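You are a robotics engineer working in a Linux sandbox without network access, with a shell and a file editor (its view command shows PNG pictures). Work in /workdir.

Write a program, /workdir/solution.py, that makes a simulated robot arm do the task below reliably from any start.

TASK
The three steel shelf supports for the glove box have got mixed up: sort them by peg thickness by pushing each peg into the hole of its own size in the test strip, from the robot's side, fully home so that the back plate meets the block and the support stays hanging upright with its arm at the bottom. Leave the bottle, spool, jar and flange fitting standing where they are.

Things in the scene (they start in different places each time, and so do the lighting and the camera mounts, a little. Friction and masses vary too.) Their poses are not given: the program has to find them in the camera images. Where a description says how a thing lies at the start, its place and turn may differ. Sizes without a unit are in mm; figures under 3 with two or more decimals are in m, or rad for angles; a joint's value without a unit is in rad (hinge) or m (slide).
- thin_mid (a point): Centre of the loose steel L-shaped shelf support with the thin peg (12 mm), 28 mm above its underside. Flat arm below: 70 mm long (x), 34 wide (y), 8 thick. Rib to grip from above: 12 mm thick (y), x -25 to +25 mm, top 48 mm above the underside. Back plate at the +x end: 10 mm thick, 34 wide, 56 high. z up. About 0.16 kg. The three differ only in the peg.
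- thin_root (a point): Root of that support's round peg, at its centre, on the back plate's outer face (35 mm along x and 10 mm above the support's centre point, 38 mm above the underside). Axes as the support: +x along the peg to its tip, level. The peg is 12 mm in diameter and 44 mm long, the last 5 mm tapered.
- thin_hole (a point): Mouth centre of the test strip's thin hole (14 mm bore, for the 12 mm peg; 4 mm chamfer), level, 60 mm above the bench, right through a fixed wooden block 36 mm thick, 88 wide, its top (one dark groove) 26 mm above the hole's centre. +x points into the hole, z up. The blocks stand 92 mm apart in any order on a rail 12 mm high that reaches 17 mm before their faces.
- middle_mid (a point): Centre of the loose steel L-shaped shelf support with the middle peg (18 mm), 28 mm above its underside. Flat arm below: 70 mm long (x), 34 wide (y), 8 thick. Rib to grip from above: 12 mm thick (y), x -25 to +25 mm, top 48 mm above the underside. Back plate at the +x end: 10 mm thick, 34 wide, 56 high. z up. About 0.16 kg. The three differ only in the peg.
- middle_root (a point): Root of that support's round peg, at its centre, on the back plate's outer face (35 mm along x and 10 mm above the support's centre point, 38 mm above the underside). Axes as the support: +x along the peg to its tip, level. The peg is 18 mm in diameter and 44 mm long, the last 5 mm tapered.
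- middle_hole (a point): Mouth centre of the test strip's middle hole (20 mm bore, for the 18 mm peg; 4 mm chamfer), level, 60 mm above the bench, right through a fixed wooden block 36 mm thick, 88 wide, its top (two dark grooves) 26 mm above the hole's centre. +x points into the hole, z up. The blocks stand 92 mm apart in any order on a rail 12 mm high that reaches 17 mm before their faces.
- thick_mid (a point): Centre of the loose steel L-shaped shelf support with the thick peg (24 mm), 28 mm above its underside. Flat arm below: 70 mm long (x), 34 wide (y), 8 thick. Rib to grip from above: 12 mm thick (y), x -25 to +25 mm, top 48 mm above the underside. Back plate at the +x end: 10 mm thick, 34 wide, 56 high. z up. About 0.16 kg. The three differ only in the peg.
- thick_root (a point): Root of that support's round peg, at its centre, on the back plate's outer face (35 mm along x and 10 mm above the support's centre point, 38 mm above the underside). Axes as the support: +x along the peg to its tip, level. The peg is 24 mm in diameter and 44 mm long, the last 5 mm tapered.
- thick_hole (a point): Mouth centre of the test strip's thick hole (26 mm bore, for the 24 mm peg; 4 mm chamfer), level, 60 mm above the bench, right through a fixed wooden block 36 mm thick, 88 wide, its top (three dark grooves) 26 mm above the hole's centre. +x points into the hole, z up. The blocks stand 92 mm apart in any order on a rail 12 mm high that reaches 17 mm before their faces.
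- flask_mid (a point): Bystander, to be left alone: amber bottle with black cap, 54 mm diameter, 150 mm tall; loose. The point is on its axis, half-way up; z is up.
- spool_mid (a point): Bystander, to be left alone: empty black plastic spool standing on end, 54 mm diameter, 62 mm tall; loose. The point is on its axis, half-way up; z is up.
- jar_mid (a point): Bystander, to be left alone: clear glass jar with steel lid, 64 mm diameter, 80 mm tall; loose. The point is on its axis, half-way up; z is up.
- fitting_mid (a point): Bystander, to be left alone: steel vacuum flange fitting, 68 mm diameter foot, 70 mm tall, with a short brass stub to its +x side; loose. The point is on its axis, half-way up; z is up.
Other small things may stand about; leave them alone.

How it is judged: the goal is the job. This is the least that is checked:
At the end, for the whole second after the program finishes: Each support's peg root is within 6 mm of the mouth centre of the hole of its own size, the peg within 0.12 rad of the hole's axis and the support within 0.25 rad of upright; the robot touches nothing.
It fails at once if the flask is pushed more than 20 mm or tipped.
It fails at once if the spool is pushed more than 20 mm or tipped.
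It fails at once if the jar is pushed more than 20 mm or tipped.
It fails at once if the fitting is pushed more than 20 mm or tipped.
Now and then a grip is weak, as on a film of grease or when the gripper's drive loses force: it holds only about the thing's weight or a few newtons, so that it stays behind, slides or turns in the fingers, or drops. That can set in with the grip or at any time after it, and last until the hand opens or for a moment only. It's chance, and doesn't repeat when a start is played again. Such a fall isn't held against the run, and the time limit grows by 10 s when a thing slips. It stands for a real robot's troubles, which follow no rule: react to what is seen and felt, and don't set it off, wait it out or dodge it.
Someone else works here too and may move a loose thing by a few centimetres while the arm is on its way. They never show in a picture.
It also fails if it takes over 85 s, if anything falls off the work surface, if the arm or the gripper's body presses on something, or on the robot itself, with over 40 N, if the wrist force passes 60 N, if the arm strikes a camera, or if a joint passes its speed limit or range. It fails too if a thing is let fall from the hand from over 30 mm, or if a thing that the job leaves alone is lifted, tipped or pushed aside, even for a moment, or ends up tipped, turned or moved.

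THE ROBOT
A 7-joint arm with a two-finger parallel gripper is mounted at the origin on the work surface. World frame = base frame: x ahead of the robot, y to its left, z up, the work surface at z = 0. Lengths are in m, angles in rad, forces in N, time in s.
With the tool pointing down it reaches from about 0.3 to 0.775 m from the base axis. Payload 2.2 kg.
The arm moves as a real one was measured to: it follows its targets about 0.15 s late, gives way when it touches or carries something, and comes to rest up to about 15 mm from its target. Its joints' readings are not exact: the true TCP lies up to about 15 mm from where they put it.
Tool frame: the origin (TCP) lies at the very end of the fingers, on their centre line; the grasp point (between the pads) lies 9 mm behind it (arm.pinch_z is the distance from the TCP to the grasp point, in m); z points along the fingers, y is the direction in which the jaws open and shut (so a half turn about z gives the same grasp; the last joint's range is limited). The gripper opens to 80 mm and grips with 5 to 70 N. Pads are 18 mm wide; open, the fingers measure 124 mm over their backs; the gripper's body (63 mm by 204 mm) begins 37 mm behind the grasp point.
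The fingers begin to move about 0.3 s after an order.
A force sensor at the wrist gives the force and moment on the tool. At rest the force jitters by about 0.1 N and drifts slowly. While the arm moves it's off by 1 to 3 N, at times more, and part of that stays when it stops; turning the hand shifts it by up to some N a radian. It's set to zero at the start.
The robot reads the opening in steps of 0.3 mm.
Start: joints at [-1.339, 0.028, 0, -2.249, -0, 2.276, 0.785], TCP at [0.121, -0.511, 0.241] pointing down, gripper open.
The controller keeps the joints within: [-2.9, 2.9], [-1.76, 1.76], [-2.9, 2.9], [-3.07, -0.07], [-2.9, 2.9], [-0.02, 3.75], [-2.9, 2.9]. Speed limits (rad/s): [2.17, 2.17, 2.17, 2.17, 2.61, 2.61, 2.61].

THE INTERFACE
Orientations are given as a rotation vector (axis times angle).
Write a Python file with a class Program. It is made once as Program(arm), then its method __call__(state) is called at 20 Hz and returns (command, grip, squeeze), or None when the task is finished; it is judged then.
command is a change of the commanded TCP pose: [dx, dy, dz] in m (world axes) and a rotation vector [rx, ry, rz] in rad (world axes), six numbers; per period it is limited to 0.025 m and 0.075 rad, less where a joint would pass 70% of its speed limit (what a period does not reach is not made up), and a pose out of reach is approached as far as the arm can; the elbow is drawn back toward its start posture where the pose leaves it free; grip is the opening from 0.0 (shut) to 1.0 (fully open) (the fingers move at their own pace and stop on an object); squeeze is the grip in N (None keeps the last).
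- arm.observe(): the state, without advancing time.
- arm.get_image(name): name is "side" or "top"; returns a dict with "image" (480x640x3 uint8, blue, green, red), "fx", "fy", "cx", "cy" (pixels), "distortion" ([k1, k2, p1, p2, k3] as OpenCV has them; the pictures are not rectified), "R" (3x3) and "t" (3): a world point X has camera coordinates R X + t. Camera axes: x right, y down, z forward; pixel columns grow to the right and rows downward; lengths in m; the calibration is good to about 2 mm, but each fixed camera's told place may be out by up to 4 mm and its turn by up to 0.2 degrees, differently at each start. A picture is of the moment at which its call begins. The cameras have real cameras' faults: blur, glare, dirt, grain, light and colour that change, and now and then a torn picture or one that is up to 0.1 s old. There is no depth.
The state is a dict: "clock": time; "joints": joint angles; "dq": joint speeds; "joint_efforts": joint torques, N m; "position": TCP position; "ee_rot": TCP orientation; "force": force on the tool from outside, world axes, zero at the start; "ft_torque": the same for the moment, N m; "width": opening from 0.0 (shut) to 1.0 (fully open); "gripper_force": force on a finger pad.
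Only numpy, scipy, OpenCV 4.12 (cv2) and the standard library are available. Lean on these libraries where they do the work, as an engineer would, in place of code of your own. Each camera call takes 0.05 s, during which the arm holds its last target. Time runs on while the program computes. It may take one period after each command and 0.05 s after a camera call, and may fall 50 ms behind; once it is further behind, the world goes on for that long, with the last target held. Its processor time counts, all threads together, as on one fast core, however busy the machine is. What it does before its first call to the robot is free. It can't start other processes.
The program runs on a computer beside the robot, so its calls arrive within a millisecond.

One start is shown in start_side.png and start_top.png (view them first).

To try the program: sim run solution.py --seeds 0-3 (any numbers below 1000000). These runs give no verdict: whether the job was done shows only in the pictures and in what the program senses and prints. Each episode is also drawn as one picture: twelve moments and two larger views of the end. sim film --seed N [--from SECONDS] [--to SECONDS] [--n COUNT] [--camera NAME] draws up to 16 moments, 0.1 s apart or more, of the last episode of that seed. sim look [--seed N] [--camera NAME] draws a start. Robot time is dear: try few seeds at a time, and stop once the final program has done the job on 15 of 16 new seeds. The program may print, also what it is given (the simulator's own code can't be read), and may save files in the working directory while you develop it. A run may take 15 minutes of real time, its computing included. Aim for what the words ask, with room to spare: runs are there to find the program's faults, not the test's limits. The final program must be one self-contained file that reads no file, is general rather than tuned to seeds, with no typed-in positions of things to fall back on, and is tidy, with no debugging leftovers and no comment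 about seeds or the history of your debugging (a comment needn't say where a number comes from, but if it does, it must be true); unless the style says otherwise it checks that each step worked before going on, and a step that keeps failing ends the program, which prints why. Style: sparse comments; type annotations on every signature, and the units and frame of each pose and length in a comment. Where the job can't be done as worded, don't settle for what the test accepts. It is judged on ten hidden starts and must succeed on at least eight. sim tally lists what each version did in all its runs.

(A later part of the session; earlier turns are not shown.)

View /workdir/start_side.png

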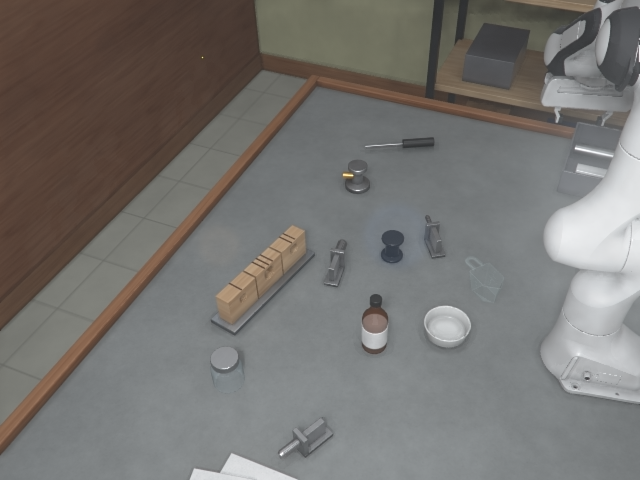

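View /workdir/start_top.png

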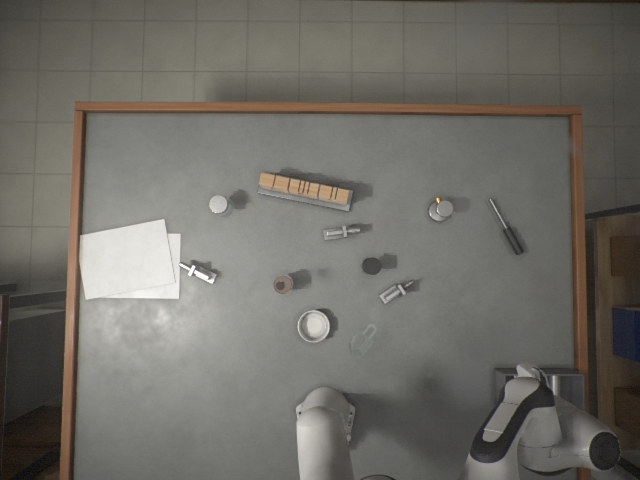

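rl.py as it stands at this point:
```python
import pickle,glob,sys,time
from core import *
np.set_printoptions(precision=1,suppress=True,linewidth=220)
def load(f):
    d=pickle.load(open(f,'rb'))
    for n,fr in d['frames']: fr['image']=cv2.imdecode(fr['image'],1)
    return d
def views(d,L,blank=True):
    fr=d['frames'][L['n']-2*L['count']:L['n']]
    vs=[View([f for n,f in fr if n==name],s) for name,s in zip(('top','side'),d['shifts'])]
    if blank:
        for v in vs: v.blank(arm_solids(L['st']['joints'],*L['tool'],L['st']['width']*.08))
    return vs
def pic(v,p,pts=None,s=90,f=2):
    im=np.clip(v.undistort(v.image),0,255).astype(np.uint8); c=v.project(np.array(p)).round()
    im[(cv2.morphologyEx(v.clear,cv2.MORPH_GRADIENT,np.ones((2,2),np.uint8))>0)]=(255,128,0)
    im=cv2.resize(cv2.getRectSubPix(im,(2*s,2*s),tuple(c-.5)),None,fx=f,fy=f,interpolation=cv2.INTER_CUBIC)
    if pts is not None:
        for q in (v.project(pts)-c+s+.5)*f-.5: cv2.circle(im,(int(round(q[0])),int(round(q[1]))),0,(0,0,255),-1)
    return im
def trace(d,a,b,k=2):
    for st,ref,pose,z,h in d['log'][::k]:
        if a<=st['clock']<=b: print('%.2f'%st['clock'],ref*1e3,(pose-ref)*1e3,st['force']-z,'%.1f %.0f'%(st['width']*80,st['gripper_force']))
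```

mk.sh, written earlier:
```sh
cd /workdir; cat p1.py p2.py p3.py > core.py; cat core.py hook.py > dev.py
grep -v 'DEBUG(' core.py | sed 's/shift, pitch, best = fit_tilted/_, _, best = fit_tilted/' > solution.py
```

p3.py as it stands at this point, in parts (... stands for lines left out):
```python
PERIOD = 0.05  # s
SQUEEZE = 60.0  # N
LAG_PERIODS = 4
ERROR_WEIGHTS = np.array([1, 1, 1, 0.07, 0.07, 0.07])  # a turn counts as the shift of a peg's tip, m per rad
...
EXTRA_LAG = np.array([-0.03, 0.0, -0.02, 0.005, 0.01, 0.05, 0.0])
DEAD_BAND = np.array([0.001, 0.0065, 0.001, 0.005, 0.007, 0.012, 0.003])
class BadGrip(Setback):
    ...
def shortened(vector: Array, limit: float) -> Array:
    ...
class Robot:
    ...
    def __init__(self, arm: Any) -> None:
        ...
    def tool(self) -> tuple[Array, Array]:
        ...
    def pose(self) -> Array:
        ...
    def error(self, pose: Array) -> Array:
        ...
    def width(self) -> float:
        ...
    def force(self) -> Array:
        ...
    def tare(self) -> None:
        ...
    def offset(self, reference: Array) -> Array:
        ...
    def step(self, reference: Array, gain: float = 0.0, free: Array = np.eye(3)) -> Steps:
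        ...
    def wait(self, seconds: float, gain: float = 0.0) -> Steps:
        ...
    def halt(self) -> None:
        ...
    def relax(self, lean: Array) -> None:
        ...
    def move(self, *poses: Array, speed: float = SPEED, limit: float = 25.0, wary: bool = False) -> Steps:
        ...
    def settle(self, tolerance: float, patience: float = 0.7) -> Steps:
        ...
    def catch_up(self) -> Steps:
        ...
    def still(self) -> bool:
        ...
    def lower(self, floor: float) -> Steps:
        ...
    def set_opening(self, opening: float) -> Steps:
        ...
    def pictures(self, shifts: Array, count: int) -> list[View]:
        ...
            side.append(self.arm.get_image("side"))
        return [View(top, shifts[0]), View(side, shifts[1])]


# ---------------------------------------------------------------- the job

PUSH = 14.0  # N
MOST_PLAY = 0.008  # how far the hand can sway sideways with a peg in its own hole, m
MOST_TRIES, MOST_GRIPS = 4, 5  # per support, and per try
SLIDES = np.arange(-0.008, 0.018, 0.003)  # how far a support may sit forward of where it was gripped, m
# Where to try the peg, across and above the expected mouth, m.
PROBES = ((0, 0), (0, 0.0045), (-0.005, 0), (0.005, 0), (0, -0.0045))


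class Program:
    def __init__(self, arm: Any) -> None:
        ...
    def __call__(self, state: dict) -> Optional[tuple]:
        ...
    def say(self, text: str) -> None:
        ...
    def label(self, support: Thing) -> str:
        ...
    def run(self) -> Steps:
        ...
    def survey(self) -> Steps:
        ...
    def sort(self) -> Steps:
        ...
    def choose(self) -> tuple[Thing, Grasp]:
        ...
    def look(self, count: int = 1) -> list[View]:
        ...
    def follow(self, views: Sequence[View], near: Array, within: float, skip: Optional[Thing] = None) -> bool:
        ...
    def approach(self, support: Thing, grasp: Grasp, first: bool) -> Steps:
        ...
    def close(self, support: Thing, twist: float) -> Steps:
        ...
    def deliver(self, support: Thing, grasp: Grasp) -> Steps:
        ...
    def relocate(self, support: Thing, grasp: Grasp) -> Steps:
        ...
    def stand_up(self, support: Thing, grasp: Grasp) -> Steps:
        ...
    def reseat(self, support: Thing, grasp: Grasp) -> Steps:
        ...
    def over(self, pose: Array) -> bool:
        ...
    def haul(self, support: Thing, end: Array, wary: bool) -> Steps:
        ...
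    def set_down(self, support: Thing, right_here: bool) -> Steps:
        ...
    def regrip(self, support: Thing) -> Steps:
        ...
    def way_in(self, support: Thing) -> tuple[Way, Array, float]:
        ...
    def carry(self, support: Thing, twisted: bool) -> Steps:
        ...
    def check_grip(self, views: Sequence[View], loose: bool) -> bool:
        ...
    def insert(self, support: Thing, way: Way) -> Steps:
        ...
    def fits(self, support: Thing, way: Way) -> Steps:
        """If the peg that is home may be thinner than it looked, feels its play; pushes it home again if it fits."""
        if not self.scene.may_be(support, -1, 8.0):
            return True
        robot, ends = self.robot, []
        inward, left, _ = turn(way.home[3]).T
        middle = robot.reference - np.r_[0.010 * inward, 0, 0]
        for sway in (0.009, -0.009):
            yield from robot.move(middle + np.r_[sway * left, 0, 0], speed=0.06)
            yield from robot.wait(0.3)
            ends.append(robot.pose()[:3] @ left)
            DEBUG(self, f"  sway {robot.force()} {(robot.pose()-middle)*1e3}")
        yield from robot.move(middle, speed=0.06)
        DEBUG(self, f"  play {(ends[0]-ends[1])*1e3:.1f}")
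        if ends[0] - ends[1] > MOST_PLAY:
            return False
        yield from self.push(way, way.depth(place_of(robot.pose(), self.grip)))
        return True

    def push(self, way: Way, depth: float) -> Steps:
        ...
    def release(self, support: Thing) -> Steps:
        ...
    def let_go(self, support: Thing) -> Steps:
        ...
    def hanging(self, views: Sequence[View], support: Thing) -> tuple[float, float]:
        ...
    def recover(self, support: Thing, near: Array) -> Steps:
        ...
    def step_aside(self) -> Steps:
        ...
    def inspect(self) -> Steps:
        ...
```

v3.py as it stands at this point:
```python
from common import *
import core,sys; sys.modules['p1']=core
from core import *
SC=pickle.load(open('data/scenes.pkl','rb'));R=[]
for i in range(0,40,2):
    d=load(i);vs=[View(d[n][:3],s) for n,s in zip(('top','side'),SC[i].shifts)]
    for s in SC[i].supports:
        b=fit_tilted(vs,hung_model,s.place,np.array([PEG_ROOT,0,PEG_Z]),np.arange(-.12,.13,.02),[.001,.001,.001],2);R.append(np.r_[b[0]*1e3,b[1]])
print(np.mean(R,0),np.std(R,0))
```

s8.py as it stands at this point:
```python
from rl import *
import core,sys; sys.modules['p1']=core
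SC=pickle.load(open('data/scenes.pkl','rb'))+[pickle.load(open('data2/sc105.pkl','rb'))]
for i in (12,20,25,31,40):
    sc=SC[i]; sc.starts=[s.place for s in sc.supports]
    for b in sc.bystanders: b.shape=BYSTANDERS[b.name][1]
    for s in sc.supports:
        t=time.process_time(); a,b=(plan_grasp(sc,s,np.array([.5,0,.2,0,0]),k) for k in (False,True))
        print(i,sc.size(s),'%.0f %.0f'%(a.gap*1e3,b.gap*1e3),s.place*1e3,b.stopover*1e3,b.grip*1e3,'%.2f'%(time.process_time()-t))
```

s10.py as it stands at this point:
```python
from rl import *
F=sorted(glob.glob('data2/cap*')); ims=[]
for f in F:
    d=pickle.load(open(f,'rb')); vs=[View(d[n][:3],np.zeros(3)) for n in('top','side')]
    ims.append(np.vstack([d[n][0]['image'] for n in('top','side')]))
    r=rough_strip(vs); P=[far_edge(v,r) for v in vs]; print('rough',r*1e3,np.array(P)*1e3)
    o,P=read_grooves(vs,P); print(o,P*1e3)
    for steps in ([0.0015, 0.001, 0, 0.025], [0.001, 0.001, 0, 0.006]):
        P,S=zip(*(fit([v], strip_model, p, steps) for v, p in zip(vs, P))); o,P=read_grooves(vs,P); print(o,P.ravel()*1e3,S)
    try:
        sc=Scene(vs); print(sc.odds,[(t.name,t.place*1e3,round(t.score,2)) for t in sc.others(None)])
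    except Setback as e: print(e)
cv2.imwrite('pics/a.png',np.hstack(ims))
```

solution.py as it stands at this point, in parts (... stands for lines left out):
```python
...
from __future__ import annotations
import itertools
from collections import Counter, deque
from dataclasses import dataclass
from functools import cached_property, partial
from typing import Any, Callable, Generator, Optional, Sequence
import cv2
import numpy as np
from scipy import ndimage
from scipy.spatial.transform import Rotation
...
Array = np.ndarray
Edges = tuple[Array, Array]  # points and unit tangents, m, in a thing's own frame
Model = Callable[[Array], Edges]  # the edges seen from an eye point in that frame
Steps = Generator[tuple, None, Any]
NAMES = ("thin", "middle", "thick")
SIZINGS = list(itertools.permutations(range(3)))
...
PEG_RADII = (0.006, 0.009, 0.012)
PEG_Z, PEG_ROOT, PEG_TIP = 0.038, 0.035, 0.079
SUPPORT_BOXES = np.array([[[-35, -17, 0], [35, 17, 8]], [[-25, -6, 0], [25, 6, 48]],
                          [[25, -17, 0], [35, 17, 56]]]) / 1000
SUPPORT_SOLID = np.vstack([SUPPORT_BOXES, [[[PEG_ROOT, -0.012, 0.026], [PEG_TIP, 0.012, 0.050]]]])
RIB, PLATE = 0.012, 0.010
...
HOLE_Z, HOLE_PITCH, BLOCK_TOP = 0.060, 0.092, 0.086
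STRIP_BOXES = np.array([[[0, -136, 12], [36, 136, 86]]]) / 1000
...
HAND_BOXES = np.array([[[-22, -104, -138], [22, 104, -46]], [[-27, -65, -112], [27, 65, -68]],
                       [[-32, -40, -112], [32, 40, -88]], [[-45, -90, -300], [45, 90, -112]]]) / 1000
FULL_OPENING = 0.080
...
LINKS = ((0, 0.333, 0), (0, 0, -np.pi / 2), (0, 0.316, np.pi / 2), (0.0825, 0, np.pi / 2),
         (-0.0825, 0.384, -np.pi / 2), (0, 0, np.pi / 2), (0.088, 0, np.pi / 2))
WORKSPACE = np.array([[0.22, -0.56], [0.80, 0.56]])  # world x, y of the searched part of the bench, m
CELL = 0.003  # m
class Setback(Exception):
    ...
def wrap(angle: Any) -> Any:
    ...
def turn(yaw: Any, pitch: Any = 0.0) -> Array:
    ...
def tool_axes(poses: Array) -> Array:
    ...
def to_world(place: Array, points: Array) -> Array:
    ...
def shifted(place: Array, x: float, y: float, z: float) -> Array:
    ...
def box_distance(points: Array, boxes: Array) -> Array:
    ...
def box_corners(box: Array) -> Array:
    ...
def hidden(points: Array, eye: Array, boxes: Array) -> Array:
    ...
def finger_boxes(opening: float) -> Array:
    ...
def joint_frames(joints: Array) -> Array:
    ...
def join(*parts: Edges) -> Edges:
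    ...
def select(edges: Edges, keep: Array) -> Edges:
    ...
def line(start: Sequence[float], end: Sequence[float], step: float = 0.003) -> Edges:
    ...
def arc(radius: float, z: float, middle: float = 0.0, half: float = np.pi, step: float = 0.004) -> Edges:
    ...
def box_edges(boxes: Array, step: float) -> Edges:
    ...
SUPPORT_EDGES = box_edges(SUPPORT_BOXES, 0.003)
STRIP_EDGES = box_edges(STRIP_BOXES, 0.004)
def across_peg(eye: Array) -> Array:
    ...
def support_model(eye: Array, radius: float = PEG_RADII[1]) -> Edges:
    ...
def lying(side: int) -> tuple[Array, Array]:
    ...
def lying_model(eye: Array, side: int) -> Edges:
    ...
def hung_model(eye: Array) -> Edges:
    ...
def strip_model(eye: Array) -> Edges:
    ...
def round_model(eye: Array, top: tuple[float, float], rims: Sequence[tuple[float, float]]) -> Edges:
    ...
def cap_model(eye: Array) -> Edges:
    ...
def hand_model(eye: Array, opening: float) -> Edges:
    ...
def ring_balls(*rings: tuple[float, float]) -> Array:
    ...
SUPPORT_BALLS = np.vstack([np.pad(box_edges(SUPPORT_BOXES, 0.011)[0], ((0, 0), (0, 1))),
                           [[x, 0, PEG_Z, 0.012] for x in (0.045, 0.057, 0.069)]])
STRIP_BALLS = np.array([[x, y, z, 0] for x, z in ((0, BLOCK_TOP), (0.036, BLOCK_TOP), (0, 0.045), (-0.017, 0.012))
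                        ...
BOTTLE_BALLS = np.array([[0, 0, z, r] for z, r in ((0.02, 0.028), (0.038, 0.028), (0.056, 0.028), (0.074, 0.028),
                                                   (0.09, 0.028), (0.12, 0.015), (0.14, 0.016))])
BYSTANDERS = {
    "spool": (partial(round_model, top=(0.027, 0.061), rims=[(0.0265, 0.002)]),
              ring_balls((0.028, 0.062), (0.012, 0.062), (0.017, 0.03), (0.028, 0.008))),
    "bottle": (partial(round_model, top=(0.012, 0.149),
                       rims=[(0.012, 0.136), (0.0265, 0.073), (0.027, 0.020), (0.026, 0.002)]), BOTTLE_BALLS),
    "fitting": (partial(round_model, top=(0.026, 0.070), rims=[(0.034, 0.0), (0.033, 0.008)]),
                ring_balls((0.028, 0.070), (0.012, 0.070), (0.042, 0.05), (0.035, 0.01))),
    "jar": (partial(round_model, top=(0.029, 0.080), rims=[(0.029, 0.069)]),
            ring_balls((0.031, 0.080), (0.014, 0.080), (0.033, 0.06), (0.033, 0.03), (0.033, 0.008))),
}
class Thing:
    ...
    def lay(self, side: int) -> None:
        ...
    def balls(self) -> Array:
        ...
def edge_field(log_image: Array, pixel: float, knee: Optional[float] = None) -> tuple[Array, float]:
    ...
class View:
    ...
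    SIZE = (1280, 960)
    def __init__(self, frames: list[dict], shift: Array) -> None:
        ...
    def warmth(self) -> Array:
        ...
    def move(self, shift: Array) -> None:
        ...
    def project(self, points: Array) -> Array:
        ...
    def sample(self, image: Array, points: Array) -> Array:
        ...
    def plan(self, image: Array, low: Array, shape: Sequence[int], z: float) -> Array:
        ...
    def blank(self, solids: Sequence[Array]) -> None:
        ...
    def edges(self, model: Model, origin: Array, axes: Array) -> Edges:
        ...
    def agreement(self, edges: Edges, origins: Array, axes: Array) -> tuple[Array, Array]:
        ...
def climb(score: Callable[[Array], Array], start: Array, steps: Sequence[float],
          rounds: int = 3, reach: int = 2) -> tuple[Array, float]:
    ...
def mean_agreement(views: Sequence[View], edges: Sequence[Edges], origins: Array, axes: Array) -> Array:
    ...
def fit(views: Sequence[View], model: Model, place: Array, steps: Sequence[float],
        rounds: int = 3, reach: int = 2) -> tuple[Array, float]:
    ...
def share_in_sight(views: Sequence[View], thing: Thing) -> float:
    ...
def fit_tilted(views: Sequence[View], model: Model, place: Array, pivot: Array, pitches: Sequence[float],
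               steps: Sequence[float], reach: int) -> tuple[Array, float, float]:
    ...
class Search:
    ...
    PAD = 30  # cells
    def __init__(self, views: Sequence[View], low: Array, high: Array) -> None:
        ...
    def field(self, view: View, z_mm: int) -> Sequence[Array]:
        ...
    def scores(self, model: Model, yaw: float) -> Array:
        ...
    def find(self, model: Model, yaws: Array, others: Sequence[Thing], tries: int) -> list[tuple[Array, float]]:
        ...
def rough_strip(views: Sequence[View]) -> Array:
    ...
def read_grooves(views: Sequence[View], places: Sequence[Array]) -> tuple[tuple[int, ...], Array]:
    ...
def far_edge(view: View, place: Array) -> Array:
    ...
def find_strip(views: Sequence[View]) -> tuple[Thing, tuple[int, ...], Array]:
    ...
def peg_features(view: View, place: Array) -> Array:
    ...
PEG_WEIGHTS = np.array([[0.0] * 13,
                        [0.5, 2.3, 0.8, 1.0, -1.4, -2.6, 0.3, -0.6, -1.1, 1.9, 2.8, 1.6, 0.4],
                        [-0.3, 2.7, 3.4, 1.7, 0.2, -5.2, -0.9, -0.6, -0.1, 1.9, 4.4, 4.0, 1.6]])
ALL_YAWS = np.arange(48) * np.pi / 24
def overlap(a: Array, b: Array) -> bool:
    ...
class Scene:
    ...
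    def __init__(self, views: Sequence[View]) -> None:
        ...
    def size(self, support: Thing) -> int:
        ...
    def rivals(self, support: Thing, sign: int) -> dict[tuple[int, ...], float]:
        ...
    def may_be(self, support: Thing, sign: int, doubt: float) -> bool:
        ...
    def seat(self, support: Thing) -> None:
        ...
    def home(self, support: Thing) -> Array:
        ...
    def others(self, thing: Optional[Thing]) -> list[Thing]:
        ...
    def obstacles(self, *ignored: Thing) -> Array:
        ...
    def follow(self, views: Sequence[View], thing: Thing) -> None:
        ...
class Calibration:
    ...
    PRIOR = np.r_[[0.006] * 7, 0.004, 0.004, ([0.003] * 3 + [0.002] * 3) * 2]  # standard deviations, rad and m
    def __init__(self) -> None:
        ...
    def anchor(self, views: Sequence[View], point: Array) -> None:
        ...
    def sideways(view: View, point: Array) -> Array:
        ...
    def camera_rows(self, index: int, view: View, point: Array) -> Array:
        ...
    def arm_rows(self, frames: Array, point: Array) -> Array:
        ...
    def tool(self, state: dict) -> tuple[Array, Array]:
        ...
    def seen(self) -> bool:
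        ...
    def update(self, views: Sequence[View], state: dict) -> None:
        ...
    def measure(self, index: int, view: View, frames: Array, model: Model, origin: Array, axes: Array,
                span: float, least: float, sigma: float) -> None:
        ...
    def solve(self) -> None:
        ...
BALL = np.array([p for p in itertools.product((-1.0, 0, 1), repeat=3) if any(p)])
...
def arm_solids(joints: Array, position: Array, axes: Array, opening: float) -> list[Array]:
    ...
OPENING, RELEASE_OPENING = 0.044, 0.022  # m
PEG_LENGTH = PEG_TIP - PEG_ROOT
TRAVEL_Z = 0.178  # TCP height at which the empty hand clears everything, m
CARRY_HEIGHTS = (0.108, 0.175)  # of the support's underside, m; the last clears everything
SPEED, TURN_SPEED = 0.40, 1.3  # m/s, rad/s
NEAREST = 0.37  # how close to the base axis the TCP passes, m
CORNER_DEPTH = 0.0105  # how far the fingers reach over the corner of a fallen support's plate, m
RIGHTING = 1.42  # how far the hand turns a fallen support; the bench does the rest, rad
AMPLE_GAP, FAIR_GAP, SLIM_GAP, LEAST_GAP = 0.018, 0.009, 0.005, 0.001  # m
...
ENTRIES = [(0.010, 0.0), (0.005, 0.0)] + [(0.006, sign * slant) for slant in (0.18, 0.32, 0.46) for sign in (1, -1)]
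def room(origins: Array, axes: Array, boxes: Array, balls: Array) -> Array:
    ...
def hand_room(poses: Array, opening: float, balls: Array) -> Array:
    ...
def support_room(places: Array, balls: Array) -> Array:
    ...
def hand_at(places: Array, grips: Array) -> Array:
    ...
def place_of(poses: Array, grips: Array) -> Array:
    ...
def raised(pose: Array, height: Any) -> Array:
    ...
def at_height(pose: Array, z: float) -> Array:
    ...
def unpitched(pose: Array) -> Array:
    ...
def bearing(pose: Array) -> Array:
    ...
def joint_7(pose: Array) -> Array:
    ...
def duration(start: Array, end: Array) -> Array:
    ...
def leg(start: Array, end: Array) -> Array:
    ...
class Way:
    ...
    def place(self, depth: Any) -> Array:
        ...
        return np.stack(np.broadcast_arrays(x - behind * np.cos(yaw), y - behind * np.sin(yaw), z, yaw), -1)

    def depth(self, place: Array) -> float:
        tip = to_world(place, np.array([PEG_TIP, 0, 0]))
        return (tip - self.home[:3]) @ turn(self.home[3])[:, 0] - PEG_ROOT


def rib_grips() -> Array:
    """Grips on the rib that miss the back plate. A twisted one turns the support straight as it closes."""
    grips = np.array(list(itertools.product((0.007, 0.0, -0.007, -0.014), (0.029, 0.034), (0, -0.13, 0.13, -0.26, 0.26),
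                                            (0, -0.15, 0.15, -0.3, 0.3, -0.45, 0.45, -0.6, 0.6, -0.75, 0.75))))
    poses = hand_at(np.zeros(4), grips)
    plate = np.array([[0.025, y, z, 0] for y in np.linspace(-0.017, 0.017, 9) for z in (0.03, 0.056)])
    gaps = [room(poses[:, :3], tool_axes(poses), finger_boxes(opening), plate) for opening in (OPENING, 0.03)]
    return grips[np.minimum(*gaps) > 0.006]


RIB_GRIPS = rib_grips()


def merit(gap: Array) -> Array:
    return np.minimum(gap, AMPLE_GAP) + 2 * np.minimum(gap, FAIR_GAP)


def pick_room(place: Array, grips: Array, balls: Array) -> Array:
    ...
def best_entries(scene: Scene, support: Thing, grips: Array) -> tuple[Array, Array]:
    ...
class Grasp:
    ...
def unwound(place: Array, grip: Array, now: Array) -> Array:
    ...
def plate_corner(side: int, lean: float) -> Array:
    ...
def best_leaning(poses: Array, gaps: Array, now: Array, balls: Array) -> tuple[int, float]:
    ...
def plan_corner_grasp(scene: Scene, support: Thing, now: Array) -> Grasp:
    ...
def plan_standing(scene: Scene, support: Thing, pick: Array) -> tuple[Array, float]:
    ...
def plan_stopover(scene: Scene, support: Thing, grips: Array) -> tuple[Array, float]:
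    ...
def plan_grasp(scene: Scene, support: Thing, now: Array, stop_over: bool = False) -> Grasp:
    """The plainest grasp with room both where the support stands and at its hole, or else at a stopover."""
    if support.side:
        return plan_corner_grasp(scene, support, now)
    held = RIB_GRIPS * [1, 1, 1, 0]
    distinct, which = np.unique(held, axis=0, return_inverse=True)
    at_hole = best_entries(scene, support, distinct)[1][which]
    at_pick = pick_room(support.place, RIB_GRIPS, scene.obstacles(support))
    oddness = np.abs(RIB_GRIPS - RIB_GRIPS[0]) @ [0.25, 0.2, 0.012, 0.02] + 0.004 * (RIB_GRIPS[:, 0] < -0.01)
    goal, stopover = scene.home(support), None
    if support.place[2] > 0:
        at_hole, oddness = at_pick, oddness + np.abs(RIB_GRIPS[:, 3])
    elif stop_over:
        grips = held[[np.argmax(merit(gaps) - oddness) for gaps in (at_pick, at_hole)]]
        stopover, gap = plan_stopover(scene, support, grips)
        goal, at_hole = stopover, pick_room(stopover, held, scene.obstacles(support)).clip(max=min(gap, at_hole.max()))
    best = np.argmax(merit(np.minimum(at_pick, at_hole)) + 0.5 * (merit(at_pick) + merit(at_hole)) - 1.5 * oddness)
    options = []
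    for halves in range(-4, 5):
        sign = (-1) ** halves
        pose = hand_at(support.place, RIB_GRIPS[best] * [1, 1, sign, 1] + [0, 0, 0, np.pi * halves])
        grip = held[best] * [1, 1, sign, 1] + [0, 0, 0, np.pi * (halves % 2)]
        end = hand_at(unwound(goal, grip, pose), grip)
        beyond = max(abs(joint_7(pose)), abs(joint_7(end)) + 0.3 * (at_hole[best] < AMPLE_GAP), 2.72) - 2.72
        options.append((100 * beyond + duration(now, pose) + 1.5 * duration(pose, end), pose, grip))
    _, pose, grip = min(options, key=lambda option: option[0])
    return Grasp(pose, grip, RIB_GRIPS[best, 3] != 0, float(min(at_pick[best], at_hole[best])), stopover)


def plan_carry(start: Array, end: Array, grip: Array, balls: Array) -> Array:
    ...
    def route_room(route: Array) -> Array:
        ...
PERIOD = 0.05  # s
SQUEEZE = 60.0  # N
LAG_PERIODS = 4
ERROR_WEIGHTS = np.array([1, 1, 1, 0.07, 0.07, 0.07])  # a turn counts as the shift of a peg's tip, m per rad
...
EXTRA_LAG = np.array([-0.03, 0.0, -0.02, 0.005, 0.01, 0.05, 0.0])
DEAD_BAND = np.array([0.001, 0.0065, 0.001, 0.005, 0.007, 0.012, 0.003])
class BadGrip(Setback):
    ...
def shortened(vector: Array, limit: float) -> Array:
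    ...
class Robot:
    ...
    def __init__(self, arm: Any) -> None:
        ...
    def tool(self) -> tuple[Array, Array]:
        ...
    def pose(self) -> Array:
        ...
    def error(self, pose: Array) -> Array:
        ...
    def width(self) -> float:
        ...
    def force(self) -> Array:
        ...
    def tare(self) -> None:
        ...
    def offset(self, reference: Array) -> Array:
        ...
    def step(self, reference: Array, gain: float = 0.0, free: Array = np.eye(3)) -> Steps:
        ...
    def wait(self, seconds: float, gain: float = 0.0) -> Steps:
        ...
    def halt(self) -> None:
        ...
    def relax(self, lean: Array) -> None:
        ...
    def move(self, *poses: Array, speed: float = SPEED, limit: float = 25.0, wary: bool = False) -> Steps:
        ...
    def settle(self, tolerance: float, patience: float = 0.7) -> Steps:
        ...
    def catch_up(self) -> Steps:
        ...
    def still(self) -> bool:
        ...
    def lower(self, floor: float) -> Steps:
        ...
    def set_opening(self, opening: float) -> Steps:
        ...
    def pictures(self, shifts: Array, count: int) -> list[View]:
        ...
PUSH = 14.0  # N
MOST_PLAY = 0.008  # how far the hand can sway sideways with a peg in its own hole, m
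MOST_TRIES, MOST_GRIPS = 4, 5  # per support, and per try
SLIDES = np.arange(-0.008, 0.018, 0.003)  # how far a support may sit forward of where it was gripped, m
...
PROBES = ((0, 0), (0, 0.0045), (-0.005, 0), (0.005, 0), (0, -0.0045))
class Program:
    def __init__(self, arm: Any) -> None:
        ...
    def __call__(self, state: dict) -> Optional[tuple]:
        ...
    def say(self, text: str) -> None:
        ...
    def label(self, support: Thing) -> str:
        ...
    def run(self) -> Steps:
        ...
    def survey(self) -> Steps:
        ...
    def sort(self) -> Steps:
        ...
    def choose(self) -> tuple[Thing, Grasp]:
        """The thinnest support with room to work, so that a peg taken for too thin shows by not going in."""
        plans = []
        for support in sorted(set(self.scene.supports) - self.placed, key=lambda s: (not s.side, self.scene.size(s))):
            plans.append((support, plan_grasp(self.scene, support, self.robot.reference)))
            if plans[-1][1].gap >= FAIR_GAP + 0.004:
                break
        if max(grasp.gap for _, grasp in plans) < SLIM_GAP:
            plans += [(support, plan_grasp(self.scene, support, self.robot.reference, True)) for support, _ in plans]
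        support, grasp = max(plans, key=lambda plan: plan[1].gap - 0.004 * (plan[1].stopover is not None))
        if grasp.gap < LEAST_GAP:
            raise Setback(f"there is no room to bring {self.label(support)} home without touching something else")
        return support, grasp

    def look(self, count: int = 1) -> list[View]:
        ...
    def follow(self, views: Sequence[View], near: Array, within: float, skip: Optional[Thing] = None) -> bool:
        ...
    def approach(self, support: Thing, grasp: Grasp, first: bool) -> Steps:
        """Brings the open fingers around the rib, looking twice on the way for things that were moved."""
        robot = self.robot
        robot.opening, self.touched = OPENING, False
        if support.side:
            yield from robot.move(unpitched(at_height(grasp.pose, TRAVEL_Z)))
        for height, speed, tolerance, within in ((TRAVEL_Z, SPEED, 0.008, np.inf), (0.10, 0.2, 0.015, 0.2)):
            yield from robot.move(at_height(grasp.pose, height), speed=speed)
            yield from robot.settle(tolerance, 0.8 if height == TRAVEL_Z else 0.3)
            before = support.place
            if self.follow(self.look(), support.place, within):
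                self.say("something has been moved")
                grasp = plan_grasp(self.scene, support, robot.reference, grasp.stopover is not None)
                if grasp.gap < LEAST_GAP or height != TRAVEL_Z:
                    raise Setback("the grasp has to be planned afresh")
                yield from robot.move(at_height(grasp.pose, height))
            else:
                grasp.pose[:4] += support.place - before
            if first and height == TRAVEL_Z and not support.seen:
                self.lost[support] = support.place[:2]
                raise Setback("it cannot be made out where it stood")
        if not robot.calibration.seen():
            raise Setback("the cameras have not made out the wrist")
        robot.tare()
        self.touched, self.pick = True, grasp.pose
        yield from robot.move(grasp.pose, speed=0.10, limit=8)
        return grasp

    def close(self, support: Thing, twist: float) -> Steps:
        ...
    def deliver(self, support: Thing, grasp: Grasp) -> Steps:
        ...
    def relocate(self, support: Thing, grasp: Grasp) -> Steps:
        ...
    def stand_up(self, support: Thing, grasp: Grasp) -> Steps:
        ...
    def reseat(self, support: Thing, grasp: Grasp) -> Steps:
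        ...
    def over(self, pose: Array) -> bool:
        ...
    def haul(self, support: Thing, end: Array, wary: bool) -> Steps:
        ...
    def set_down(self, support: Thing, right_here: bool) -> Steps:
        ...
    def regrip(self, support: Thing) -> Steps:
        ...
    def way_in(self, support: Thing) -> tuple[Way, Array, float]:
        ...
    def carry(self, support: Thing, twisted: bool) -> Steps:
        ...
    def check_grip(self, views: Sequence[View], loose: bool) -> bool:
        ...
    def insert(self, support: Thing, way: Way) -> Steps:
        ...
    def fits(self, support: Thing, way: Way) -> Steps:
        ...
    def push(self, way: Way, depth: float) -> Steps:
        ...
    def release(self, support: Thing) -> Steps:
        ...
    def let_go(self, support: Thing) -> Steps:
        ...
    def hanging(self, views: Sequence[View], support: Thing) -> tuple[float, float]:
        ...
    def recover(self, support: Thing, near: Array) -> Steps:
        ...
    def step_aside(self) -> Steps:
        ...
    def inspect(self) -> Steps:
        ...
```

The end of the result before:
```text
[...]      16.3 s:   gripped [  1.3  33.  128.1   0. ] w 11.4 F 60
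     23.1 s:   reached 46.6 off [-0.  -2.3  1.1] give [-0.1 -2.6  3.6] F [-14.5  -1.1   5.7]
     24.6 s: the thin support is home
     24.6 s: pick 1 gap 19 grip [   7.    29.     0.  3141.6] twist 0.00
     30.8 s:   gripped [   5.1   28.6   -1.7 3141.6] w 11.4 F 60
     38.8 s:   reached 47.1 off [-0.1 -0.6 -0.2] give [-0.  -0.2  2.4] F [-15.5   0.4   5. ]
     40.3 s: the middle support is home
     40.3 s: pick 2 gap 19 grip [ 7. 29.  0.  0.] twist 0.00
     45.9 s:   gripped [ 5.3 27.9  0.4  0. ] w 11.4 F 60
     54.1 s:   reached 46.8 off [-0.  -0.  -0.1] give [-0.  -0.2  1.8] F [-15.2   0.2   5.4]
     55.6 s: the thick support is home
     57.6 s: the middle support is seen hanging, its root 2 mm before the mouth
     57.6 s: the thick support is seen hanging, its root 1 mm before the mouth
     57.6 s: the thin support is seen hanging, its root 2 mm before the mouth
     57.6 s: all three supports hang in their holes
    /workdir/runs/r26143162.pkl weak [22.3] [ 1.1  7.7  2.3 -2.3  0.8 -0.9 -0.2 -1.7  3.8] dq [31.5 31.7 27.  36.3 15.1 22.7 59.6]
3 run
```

```bash
cd /workdir && python3 - <<'E'
s=open('p3.py').read()
a=s.index("        robot, ends = self.robot, []"); b=s.index("        DEBUG(self, f\"  play")
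s=s[:a]+'''        robot, ends = self.robot, []
        inward, left, _ = turn(way.home[3]).T
        middle = robot.reference - np.r_[0.010 * inward, 0, 0]
        yield from robot.move(middle, speed=0.06)
        for press, ticks in ((6.0, 20), (-6.0, 30)):  # to the left, N
            for _ in range(ticks):
                excess = robot.force() + press * left
                yield from robot.step(robot.reference + np.r_[0.0002 * (excess - excess @ inward * inward), 0, 0])
            ends.append(robot.pose()[:3] @ left)
            DEBUG(self, f"  sway {robot.force()} {(robot.pose()-middle)*1e3}")
        yield from robot.move(middle, speed=0.06)
'''+s[b:]
s=s.replace("MOST_PLAY = 0.008 ","MOST_PLAY = 0.0055 ")
open('p3.py','w').write(s)
E
cat >> swap.py <<'E'
    def fits(s, support, way):
        if s.placed or s.n: s.scene.odds[max(s.scene.odds,key=s.scene.odds.get)]+=0
        s.n+=1
        if s.n==2:
            may=s.scene.may_be; s.scene.may_be=lambda *a: True
        r=yield from super().fits(support,way)
        if s.n==2: s.steps=iter(())
        return r
    n=0
E
sh mk.sh; cat dev.py swap.py > devswap.py; mv runs/*.pkl old/; (sim run devswap.py --seeds 12,26,23,45; sim run dev.py --seeds 116) | grep -v "drawn\|held\|insert\|score"
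```

```text
seed 12: ran (32.3 s, 1.95 s of it while the program computed)
  peaks (forces smoothed over 0.04 s; joint_speed as a share of its limit): {'wrist_N': 17.36, 'joint_speed': 0.45}
  printed:
      0.2 s: strip [ 676.9   58.7    0.  -127. ] holes (0, 2, 1) margin 3.5 0:[ 478.5 -291.5    0.   361.8] 1:[ 477.   292.     0.  5416.9] 2:[ 455.    24.5    0.  6112.3]
      0.2 s: pick 1 gap 25 grip [ 7. 29.  0.  0.] twist 0.00
      7.7 s:   gripped [ 6.8 28.6  6.4  0. ] w 11.4 F 60
     15.0 s:   reached 45.4 off [-0.3 -2.4 -3.2] give [-0.  -0.1  1.1] F [-15.2   1.2   4.3]
     16.4 s:   sway [ 0.4 -5.3  1.3] [ 8.8  5.3  2.5  1.8 -7.2]
     17.9 s:   sway [1.3 5.8 0.8] [ 7.7 -3.8  3.4 -1.3 -5. ]
     18.3 s:   play 9.2
     20.3 s: the peg is too thin for that hole; taking it for the thin support
     26.9 s:   reached 43.8 off [-0.1 -0.5 -2.2] give [-0.  -0.2  0.9] F [-14.7   1.1   4. ]
     28.2 s:   sway [-0.6 -5.8  0.1] [ 7.9 -0.2 -0.   3.6 -0.3]
     29.8 s:   sway [ 1.6  5.8 -0.1] [ 6.2 -3.1 -0.  -3.5  2. ]
     30.1 s:   play 3.1
     30.8 s:   reached 43.8 off [-0.2 -0.9 -2.1] give [-0.2 -1.6  0.1] F [-14.9  -1.3   2.8]
    /workdir/runs/r26253700.pkl weak [] [ 3.2  5.5  3.8 -2.6  0.1  1.1  0.2  1.9  1.4] dq [29.6 23.4 14.2 25.8  7.2 19.9 44.7]
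seed 26: ran (33.47 s, 2.77 s of it while the program computed)
  peaks (forces smoothed over 0.04 s; joint_speed as a share of its limit): {'wrist_N': 15.93, 'joint_speed': 0.58}
  printed:
      0.2 s: strip [636.7 -81.7   0.   88.5] holes (1, 2, 0) margin 3.3 1:[ 572.   132.     0.  4722.4] 2:[ 387.5 -315.     0.  3464.3] 0:[ 388.5  226.5    0.  6071.4]
      0.2 s: pick 2 gap 11 grip [ 7. 34.  0.  0.] twist 0.00
      9.4 s:   gripped [ 6.6 32.3 -0.   0. ] w 11.4 F 60
     16.3 s:   reached 41.4 off [-0.   0.4 -3.8] give [-0.   0.   0.9] F [-15.   -1.2   3.6]
     17.7 s:   sway [ 1.2 -5.4  0.3] [3.6 3.1 1.5 1.5 1. ]
     19.2 s:   sway [-0.3  5.7  0.3] [ 2.9 -6.1  3.5  0.8 -3.3]
     19.8 s:   play 9.1
     21.6 s: the peg is too thin for that hole; taking it for the middle support
     28.0 s:   reached 40.3 off [ 0.1 -1.1 -1.2] give [ 0.1 -0.7  1.4] F [-14.8  -1.9   4.9]
     29.4 s:   sway [ 0.5 -6.  -0.2] [ 6.9  2.1 -0.9  3.7 -8.1]
     30.9 s:   sway [0.2 6.  0. ] [ 5.5 -1.1  0.  -1.7 -7.3]
     31.3 s:   play 3.0
     32.0 s:   reached 40.4 off [ 0.  -0.6 -1.2] give [ 0.3 -3.3  0.7] F [-14.2  -5.6   3.9]
    /workdir/runs/r26254118.pkl weak [] [ 1.8  6.3  1.8 -4.4  0.4  0.4  0.  -0.4  2.1] dq [31.5 41.4 22.3 37.7 29.5 18.1 57.6]
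seed 23: ran (32.57 s, 2.57 s of it while the program computed)
  peaks (forces smoothed over 0.04 s; joint_speed as a share of its limit): {'wrist_N': 15.99, 'joint_speed': 0.44}
  printed:
      0.2 s: strip [ 624.6   -7.     0.  -158.5] holes (1, 2, 0) margin 2.5 1:[ 454.5  -58.     0.  4652.4] 0:[ 354.   322.5    0.  4470.6] 2:[ 510.5 -282.     0.  2175.3]
      0.2 s: pick 2 gap 21 grip [ 7. 29.  0.  0.] twist 0.00
      8.6 s:   gripped [ 7.6 26.9 -9.4  0. ] w 11.4 F 60
     16.0 s:   reached 45.9 off [-0.3 -1.5 -2. ] give [0.  0.1 1.1] F [-14.5   2.3   4.4]
     17.4 s:   sway [-0.  -5.4  0.2] [ 8.   5.5  1.3  8.7 -7.7]
     18.9 s:   sway [ 1.3  5.7 -0. ] [ 6.1 -3.1  1.4  0.2 -4.3]
     19.3 s:   play 8.7
     21.3 s: the peg is too thin for that hole; taking it for the middle support
     27.0 s:   reached 45.5 off [ 0.1  0.4 -0.5] give [0.  0.  1.9] F [-14.7   2.6   5. ]
     28.4 s:   sway [-0.3 -6.   0. ] [ 4.4  1.1 -0.   6.  -0.4]
     29.9 s:   sway [1.1 5.8 0.1] [ 3.6 -1.7  0.2 -1.1 -0.3]
     30.3 s:   play 2.9
     31.1 s:   reached 45.5 off [ 0.   0.1 -0.6] give [-0.3 -1.9  1.6] F [-15.   -0.6   4.7]
    /workdir/runs/r26256739.pkl weak [] [ 2.   3.9  1.7 -2.7 -0.7  0.2  0.  -0.8  1.2] dq [23.7 30.4 22.  31.8 13.4 22.2 43.6]
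seed 45: ran (33.24 s, 2.59 s of it while the program computed)
  peaks (forces smoothed over 0.04 s; joint_speed as a share of its limit): {'wrist_N': 18.5, 'joint_speed': 0.52}
  printed:
      0.2 s: strip [685.4 -20.3   0.  125.5] holes (0, 2, 1) margin 3.0 1:[ 422.  -327.5    0.  2326.2] 0:[401. 321.   0. -20.] 2:[ 456.    26.5    0.  1037.2]
      0.2 s: pick 1 gap 25 grip [ 7. 29.  0.  0.] twist 0.00
      9.4 s:   gripped [ 9.1 27.  -8.   0. ] w 11.4 F 60
     16.5 s:   reached 43.2 off [-0.1  0.9 -3.7] give [ 0.  -0.1  1.1] F [-15.9  -2.2   4.2]
     17.9 s:   sway [ 1.3 -5.3  0.5] [ 5.7  4.5  1.8  5.6 -0. ]
     19.4 s:   sway [-1.1  5.9 -0.8] [ 6.5 -4.3  3.9 -7.6 -2.1]
     19.8 s:   play 8.8
     21.7 s: the peg is too thin for that hole; taking it for the thin support
     27.8 s:   reached 42.3 off [ 0.1 -0.6 -0.8] give [ 0.  -0.4  1.9] F [-14.3  -1.8   5.2]
     29.2 s:   sway [-0.4 -6.   0.1] [ 8.4  2.5 -0.1  4.1 -0.8]
     30.7 s:   sway [ 0.   5.9 -0. ] [ 7.5 -0.7  0.4 -2.1 -1.4]
     31.1 s:   play 3.1
     31.7 s:   reached 42.5 off [ 0.1 -0.7 -0.7] give [ 0.3 -2.   0.6] F [-16.   -4.9   3.6]
    /workdir/runs/r26257704.pkl weak [] [ 3.4  5.3  2.5 -3.1 -1.8 -1.3 -0.1  1.1  0.9] dq [34.7 51.7 21.1 44.9 45.4 19.5 37.4]
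4 run
seed 116: ran (69.48 s, 3.48 s of it while the program computed)
  peaks (forces smoothed over 0.04 s; joint_speed as a share of its limit): {'wrist_N': 16.35, 'joint_speed': 0.61}
  printed:
      0.2 s: strip [634.  -75.9   0.  180.4] holes (2, 1, 0) margin 0.9 1:[ 506.   248.     0.  3544.3] 2:[ 537.   -72.     0.  4097.9] 0:[ 563.5 -251.     0.  4974.2]
      0.2 s: pick 2 gap 12 grip [ 7. 29.  0.  0.] twist 0.00
      7.9 s:   gripped [ 6.6 27.7 -5.9  0. ] w 11.4 F 60
      8.0 s: the thick support: the grip has weakened; gripping anew
      9.6 s:   gripped [  7.   27.5 -11.2   0. ] w 11.4 F 60
     17.6 s:   reached 40.5 off [ 0.3 -1.6  0. ] give [ 0.1 -0.4  2.4] F [-14.8  -2.8   5.3]
     19.0 s:   sway [ 1.6 -5.7  0.2] [ 4.8  2.4 -0.3 -3.4 -5.6]
     20.5 s:   sway [-0.2  6.  -0.1] [ 2.8 -1.3  0.3 -0.5 -7.2]
     20.9 s:   play 3.3
     21.7 s:   reached 40.5 off [ 0.3 -1.8 -0. ] give [ 0.7 -3.9  2.3] F [-14.   -5.7   4.9]
     23.2 s: the thick support is home
     23.2 s: pick 1 gap 19 grip [   7.    29.     0.  3141.6] twist 0.00
     28.6 s:   gripped [   6.2   28.5   -1.9 3141.6] w 11.4 F 60
     37.0 s:   reached 42.8 off [-0.1  0.6 -2.1] give [-0.   0.1  1.2] F [-14.9  -2.2   4.3]
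     38.4 s:   sway [ 2.7 -5.6  1. ] [ 4.6  3.9  1.6  3.4 -7.9]
     39.9 s:   sway [-0.6  6.2  0.2] [ 3.8 -5.7  3.5 -0.1 -4.4]
     40.4 s:   play 9.2
     42.1 s: the peg is too thin for that hole; taking it for the thin support
     48.5 s:   reached 43.5 off [ 0.2 -1.2  0.1] give [ 0.1 -0.3  2.4] F [-14.6  -3.    5.4]
     50.0 s: the thin support is home
     50.0 s: pick 1 gap 2 grip [   7.    34.   130.  3141.6] twist -0.15
     56.0 s:   gripped [   7.4   34.4  132.2 3141.6] w 11.4 F 60
     63.8 s:   reached 39.7 off [ 0.2 -0.8 -0.9] give [-0.   0.1  1.8] F [-14.3  -1.9   5.7]
     65.2 s: the middle support is home
     67.4 s: the thin support is seen hanging, its root 4 mm before the mouth
     67.4 s: the thick support is seen hanging, its root 4 mm before the mouth
     67.4 s: the middle support is seen hanging, its root 3 mm before the mouth
     67.4 s: all three supports hang in their holes
    /workdir/runs/r26379666.pkl weak [] [ 1.7  9.2  4.2 -1.7  1.9  4.2  0.1 -0.5 -0.2] dq [44.6 28.1 39.6 27.5 17.  20.5 60.9]
1 run
```

```bash
cd /workdir && sed -i 's/MOST_PLAY = 0.0055 /MOST_PLAY = 0.006 /' p3.py && sh mk.sh && cat > s13.py <<'E'
from rl import *
import core,sys,os; sys.modules['p1']=core
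if not os.path.exists('data2/more.pkl'):
    SC=pickle.load(open('data/scenes.pkl','rb'))+[pickle.load(open('data2/sc105.pkl','rb'))]
    for f in sorted(glob.glob('data2/cap*')):
        d=pickle.load(open(f,'rb')); SC.append(Scene([View(d[n][:3],np.zeros(3)) for n in('top','side')]))
    pickle.dump(SC,open('data2/more.pkl','wb'))
src=open('core.py').read()
res=[]
for zs,ps in (("(0.029, 0.034)","(0, -0.13, 0.13, -0.26, 0.26)"),("(0.029, 0.034, 0.038)","(0, -0.13, 0.13, -0.26, 0.26)")):
    ns={}; exec(src[src.index('def rib_grips'):src.index('RIB_GRIPS =')].replace("(0.029, 0.034)",zs).replace("(0, -0.13, 0.13, -0.26, 0.26)",ps),core.__dict__)
    core.RIB_GRIPS=core.rib_grips(); out=[]; t=time.process_time()
    for i,sc in enumerate(pickle.load(open('data2/more.pkl','rb'))):
        sc.starts=[s.place for s in sc.supports]
        for b in sc.bystanders: b.shape=BYSTANDERS[b.name][1]
        p=Program.__new__(Program); p.scene=sc; p.placed=set(); p.robot=type('R',(),{'reference':np.array([.5,0,.2,0,0])})
        for k in range(3):
            try: s,g=p.choose()
            except Setback: out.append((i,-9,0)); break
            out.append((i,round(g.gap*1e3),round(g.grip[1]*1e3))); s.place=sc.home(s); p.placed.add(s)
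    print(len(core.RIB_GRIPS),time.process_time()-t,[o for o in out if o[1]<12],sum(o[2]==38 for o in out),len(out))
E
python3 s13.py
```

```text
232 9.798245478 [(3, 9, 29), (12, 4, 34), (19, 9, 29), (20, 8, 29), (22, 11, 34), (25, 7, 34), (25, 4, 34), (25, -9, 0), (31, 10, 34), (41, 10, 34), (42, 2, 34)] 0 132
354 13.230650688 [(3, 9, 29), (12, 6, 38), (19, 9, 29), (20, 8, 29), (22, 11, 34), (25, 9, 38), (25, 4, 34), (25, -9, 0), (31, 10, 34), (41, 10, 34), (42, 6, 38)] 10 132
```

```bash
cd /workdir && python3 - <<'E'
def sub(f,*pairs):
    s=open(f).read()
    for a,b in pairs:
        assert s.count(a)==1,(a,s.count(a)); s=s.replace(a,b)
    open(f,'w').write(s)
sub('p2.py',
('''    grips = np.array(list(itertools.product((0.007, 0.0, -0.007, -0.014), (0.029, 0.034), (0, -0.13, 0.13, -0.26, 0.26),
''','''    grips = np.array(list(itertools.product((0.007, 0.0, -0.007, -0.014), (0.029, 0.034, 0.038),
                                            (0, -0.13, 0.13, -0.26, 0.26),
'''),
("    oddness = np.abs(RIB_GRIPS - RIB_GRIPS[0]) @ [0.25, 0.2, 0.012, 0.02] + 0.004 * (RIB_GRIPS[:, 0] < -0.01)\n",
 "    insecure = (RIB_GRIPS[:, 0] < -0.01) | (RIB_GRIPS[:, 1] > 0.036)\n    oddness = np.abs(RIB_GRIPS - RIB_GRIPS[0]) @ [0.25, 0.2, 0.012, 0.02] + 0.004 * insecure\n"))
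sub('p3.py',("        yield from robot.move(grasp.pose, speed=0.10, limit=8)","        yield from robot.move(raised(grasp.pose, 0.001), speed=0.10, limit=8)  # the arm tends to stop a little low"),
("so that a peg taken for too thin shows by not going in","so that a peg taken for the wrong size shows early"))
E
sh mk.sh; python3 s13.py; awk 'length>120{print FNR": "$0}' solution.py; sed -n '/    def sort(self/,/    def close(self/p' solution.py; md5sum solution.py; sim run solution.py --seeds 118-125 | grep -v "is home"
```

```text
354 13.218376869 [(3, 9, 29), (12, 6, 38), (19, 9, 29), (20, 8, 29), (22, 11, 34), (25, 9, 38), (25, 4, 34), (25, -9, 0), (31, 10, 34), (41, 10, 34), (42, 6, 38)] 3 132
354 12.96782631 [(3, 9, 29), (12, 6, 38), (19, 9, 29), (20, 8, 29), (22, 11, 34), (25, 9, 38), (25, 4, 34), (25, -9, 0), (31, 10, 34), (41, 10, 34), (42, 6, 38)] 3 132
    def sort(self) -> Steps:
        failures = dict.fromkeys(self.scene.supports, 0)
        while True:
            if len(self.placed) == 3:
                yield from self.inspect()
            while self.lost:
                yield from self.recover(*self.lost.popitem())
            if len(self.placed) == 3:
                return
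            support, grasp = self.choose()
            failures[support] += 1
            if failures[support] > MOST_TRIES:
                raise Setback(f"{self.label(support)} failed {MOST_TRIES} times")
            try:
                grasp = yield from self.approach(support, grasp, failures[support] == 1)
                if support.side:
                    yield from self.stand_up(support, grasp)
                    continue
                if grasp.stopover is not None:
                    yield from self.relocate(support, grasp)
                    continue
                if support.place[2] > 0:
                    yield from self.reseat(support, grasp)
                else:
                    yield from self.deliver(support, grasp)
                yield from self.release(support)
                self.say(f"{self.label(support)} is home")
            except Setback as reason:
                self.say(f"{self.label(support)}: {reason}")
                yield from self.let_go(support)

    def choose(self) -> tuple[Thing, Grasp]:
        """The thinnest support with room to work, so that a peg taken for the wrong size shows early."""
        plans = []
        for support in sorted(set(self.scene.supports) - self.placed, key=lambda s: (not s.side, self.scene.size(s))):
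            plans.append((support, plan_grasp(self.scene, support, self.robot.reference)))
            if plans[-1][1].gap >= FAIR_GAP + 0.004:
                break
        if max(grasp.gap for _, grasp in plans) < SLIM_GAP:
            plans += [(support, plan_grasp(self.scene, support, self.robot.reference, True)) for support, _ in plans]
        support, grasp = max(plans, key=lambda plan: plan[1].gap - 0.004 * (plan[1].stopover is not None))
        if grasp.gap < LEAST_GAP:
            raise Setback(f"there is no room to bring {self.label(support)} home without touching something else")
        return support, grasp

    def look(self, count: int = 1) -> list[View]:
        """Takes pictures, improves the calibration with them, and blanks the robot out."""
        robot = self.robot
        views = robot.pictures(self.scene.shifts, count)
        if np.abs(robot.state["dq"]).max() < 0.2:
            robot.calibration.update(views, robot.state)
        solids = arm_solids(robot.state["joints"], *robot.tool(), robot.width())
        for view in views:
            view.blank(solids)
        return views

    def follow(self, views: Sequence[View], near: Array, within: float, skip: Optional[Thing] = None) -> bool:
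        """Updates the loose things on the bench within a distance (m) of a place; true if any has been moved."""
        moved = False
        for thing in self.scene.others(skip)[1:]:
            if thing.place[2] == 0 and np.linalg.norm(thing.place[:2] - near[:2]) < within:
                before = thing.place
                self.scene.follow(views, thing)
                moved |= np.linalg.norm((thing.place - before) * [1, 1, 1, 0.06]) > 0.005
        return moved

    def approach(self, support: Thing, grasp: Grasp, first: bool) -> Steps:
        """Brings the open fingers around the rib, looking twice on the way for things that were moved."""
        robot = self.robot
        robot.opening, self.touched = OPENING, False
        if support.side:
            yield from robot.move(unpitched(at_height(grasp.pose, TRAVEL_Z)))
        for height, speed, tolerance, within in ((TRAVEL_Z, SPEED, 0.008, np.inf), (0.10, 0.2, 0.015, 0.2)):
            yield from robot.move(at_height(grasp.pose, height), speed=speed)
            yield from robot.settle(tolerance, 0.8 if height == TRAVEL_Z else 0.3)
            before = support.place
            if self.follow(self.look(), support.place, within):
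                self.say("something has been moved")
                grasp = plan_grasp(self.scene, support, robot.reference, grasp.stopover is not None)
                if grasp.gap < LEAST_GAP or height != TRAVEL_Z:
                    raise Setback("the grasp has to be planned afresh")
                yield from robot.move(at_height(grasp.pose, height))
            else:
                grasp.pose[:4] += support.place - before
            if first and height == TRAVEL_Z and not support.seen:
                self.lost[support] = support.place[:2]
                raise Setback("it cannot be made out where it stood")
        if not robot.calibration.seen():
            raise Setback("the cameras have not made out the wrist")
        robot.tare()
        self.touched, self.pick = True, grasp.pose
        yield from robot.move(raised(grasp.pose, 0.001), speed=0.10, limit=8)  # the arm tends to stop a little low
        return grasp

    def close(self, support: Thing, twist: float) -> Steps:
eaf9635ccd4e03f77f5eb2b54da5a544  solution.py
seed 118: ran (50.02 s, 3.67 s of it while the program computed)
  peaks (forces smoothed over 0.04 s; joint_speed as a share of its limit): {'wrist_N': 17.27, 'joint_speed': 0.6}; upsets: ['thin_support was moved 15 mm at 3.4 s']
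  printed:
      4.7 s: something has been moved
     48.5 s: the middle support is seen hanging, its root 2 mm before the mouth
     48.5 s: the thick support is seen hanging, its root 2 mm before the mouth
     48.5 s: the thin support is seen hanging, its root 1 mm before the mouth
     48.5 s: all three supports hang in their holes
seed 119: ran (76.63 s, 6.72 s of it while the program computed)
  peaks (forces smoothed over 0.04 s; joint_speed as a share of its limit): {'wrist_N': 22.52, 'joint_speed': 0.47}; upsets: ['thin_support was moved 27 mm at 3.5 s']
  printed:
      4.6 s: the thin support: it cannot be made out where it stood
     28.1 s: something has been moved
     39.8 s: the middle support: the peg missed the hole; gripping anew
     50.2 s: the peg is too thick for that hole; taking it for the thick support
     75.1 s: the thin support is seen hanging, its root 2 mm before the mouth
     75.1 s: the middle support is seen hanging, its root 2 mm before the mouth
     75.1 s: the thick support is seen hanging, its root 6 mm before the mouth
     75.1 s: all three supports hang in their holes
seed 120: ran (76.43 s, 4.53 s of it while the program computed)
  peaks (forces smoothed over 0.04 s; joint_speed as a share of its limit): {'wrist_N': 18.13, 'joint_speed': 0.7}
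  printed:
     34.9 s: the middle support: the peg missed the hole; gripping anew
     41.6 s: the middle support: the hand met something on its way
     74.9 s: the thin support is seen hanging, its root 4 mm before the mouth
     74.9 s: the middle support is seen hanging, its root 2 mm before the mouth
     74.9 s: the thick support is seen hanging, its root 4 mm before the mouth
     74.9 s: all three supports hang in their holes
seed 121: ran (63.53 s, 4.13 s of it while the program computed)
  peaks (forces smoothed over 0.04 s; joint_speed as a share of its limit): {'wrist_N': 18.02, 'joint_speed': 0.63}; upsets: ['thin_support was moved 15 mm at 10.4 s']
  printed:
     12.8 s: the thin support: the grip has weakened; gripping anew
     19.2 s: the thin support: the peg missed the hole; gripping anew
     25.5 s: the peg is too thick for that hole; taking it for the middle support
     34.6 s: something has been moved
     62.0 s: the thick support is seen hanging, its root 2 mm before the mouth
     62.0 s: the middle support is seen hanging, its root 4 mm before the mouth
     62.0 s: the thin support is seen hanging, its root 2 mm before the mouth
     62.0 s: all three supports hang in their holes
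seed 122: ran (50.66 s, 3.26 s of it while the program computed)
  peaks (forces smoothed over 0.04 s; joint_speed as a share of its limit): {'wrist_N': 16.77, 'joint_speed': 0.65}; upsets: ['thin_support was moved 25 mm at 3.2 s']
  printed:
      4.3 s: something has been moved
     49.1 s: the middle support is seen hanging, its root 3 mm before the mouth
     49.1 s: the thick support is seen hanging, its root 3 mm before the mouth
     49.1 s: the thin support is seen hanging, its root 3 mm before the mouth
     49.1 s: all three supports hang in their holes
seed 123: ran (61.53 s, 2.88 s of it while the program computed)
  peaks (forces smoothed over 0.04 s; joint_speed as a share of its limit): {'wrist_N': 17.35, 'joint_speed': 0.56}; upsets: ['thin_support was moved 18 mm at 2.7 s']
  printed:
      4.8 s: something has been moved
     23.1 s: the thick support: the grip has weakened; gripping anew
     24.9 s: the thick support: the grip has weakened; gripping anew
     60.0 s: the thick support is seen hanging, its root 2 mm before the mouth
     60.0 s: the middle support is seen hanging, its root 2 mm before the mouth
     60.0 s: the thin support is seen hanging, its root 2 mm before the mouth
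     60.0 s: all three supports hang in their holes
seed 124: ran (53.68 s, 3.38 s of it while the program computed)
  peaks (forces smoothed over 0.04 s; joint_speed as a share of its limit): {'wrist_N': 17.72, 'joint_speed': 0.65}
  printed:
     52.1 s: the thin support is seen hanging, its root 5 mm before the mouth
     52.1 s: the thick support is seen hanging, its root 3 mm before the mouth
     52.1 s: the middle support is seen hanging, its root 2 mm before the mouth
     52.1 s: all three supports hang in their holes
seed 125: ran (55.41 s, 2.41 s of it while the program computed)
  peaks (forces smoothed over 0.04 s; joint_speed as a share of its limit): {'wrist_N': 16.46, 'joint_speed': 0.6}; upsets: ['thin_support was moved 32 mm at 2.3 s']
  printed:
      4.2 s: something has been moved
     25.1 s: the thin support: the grip has weakened; gripping anew
     53.9 s: the thick support is seen hanging, its root 3 mm before the mouth
     53.9 s: the thin support is seen hanging, its root 3 mm before the mouth
     53.9 s: the middle support is seen hanging, its root 3 mm before the mouth
     53.9 s: all three supports hang in their holes
seed 118 drawn, picture: /workdir/pics/film_149_118.png
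seed 119 drawn, picture: /workdir/pics/film_149_119.png
seed 120 drawn, picture: /workdir/pics/film_149_120.png
seed 121 drawn, picture: /workdir/pics/film_149_121.png
seed 122 drawn, picture: /workdir/pics/film_149_122.png
seed 123 drawn, picture: /workdir/pics/film_149_123.png
seed 124 drawn, picture: /workdir/pics/film_149_124.png
seed 125 drawn, picture: /workdir/pics/film_149_125.png
8 run
```

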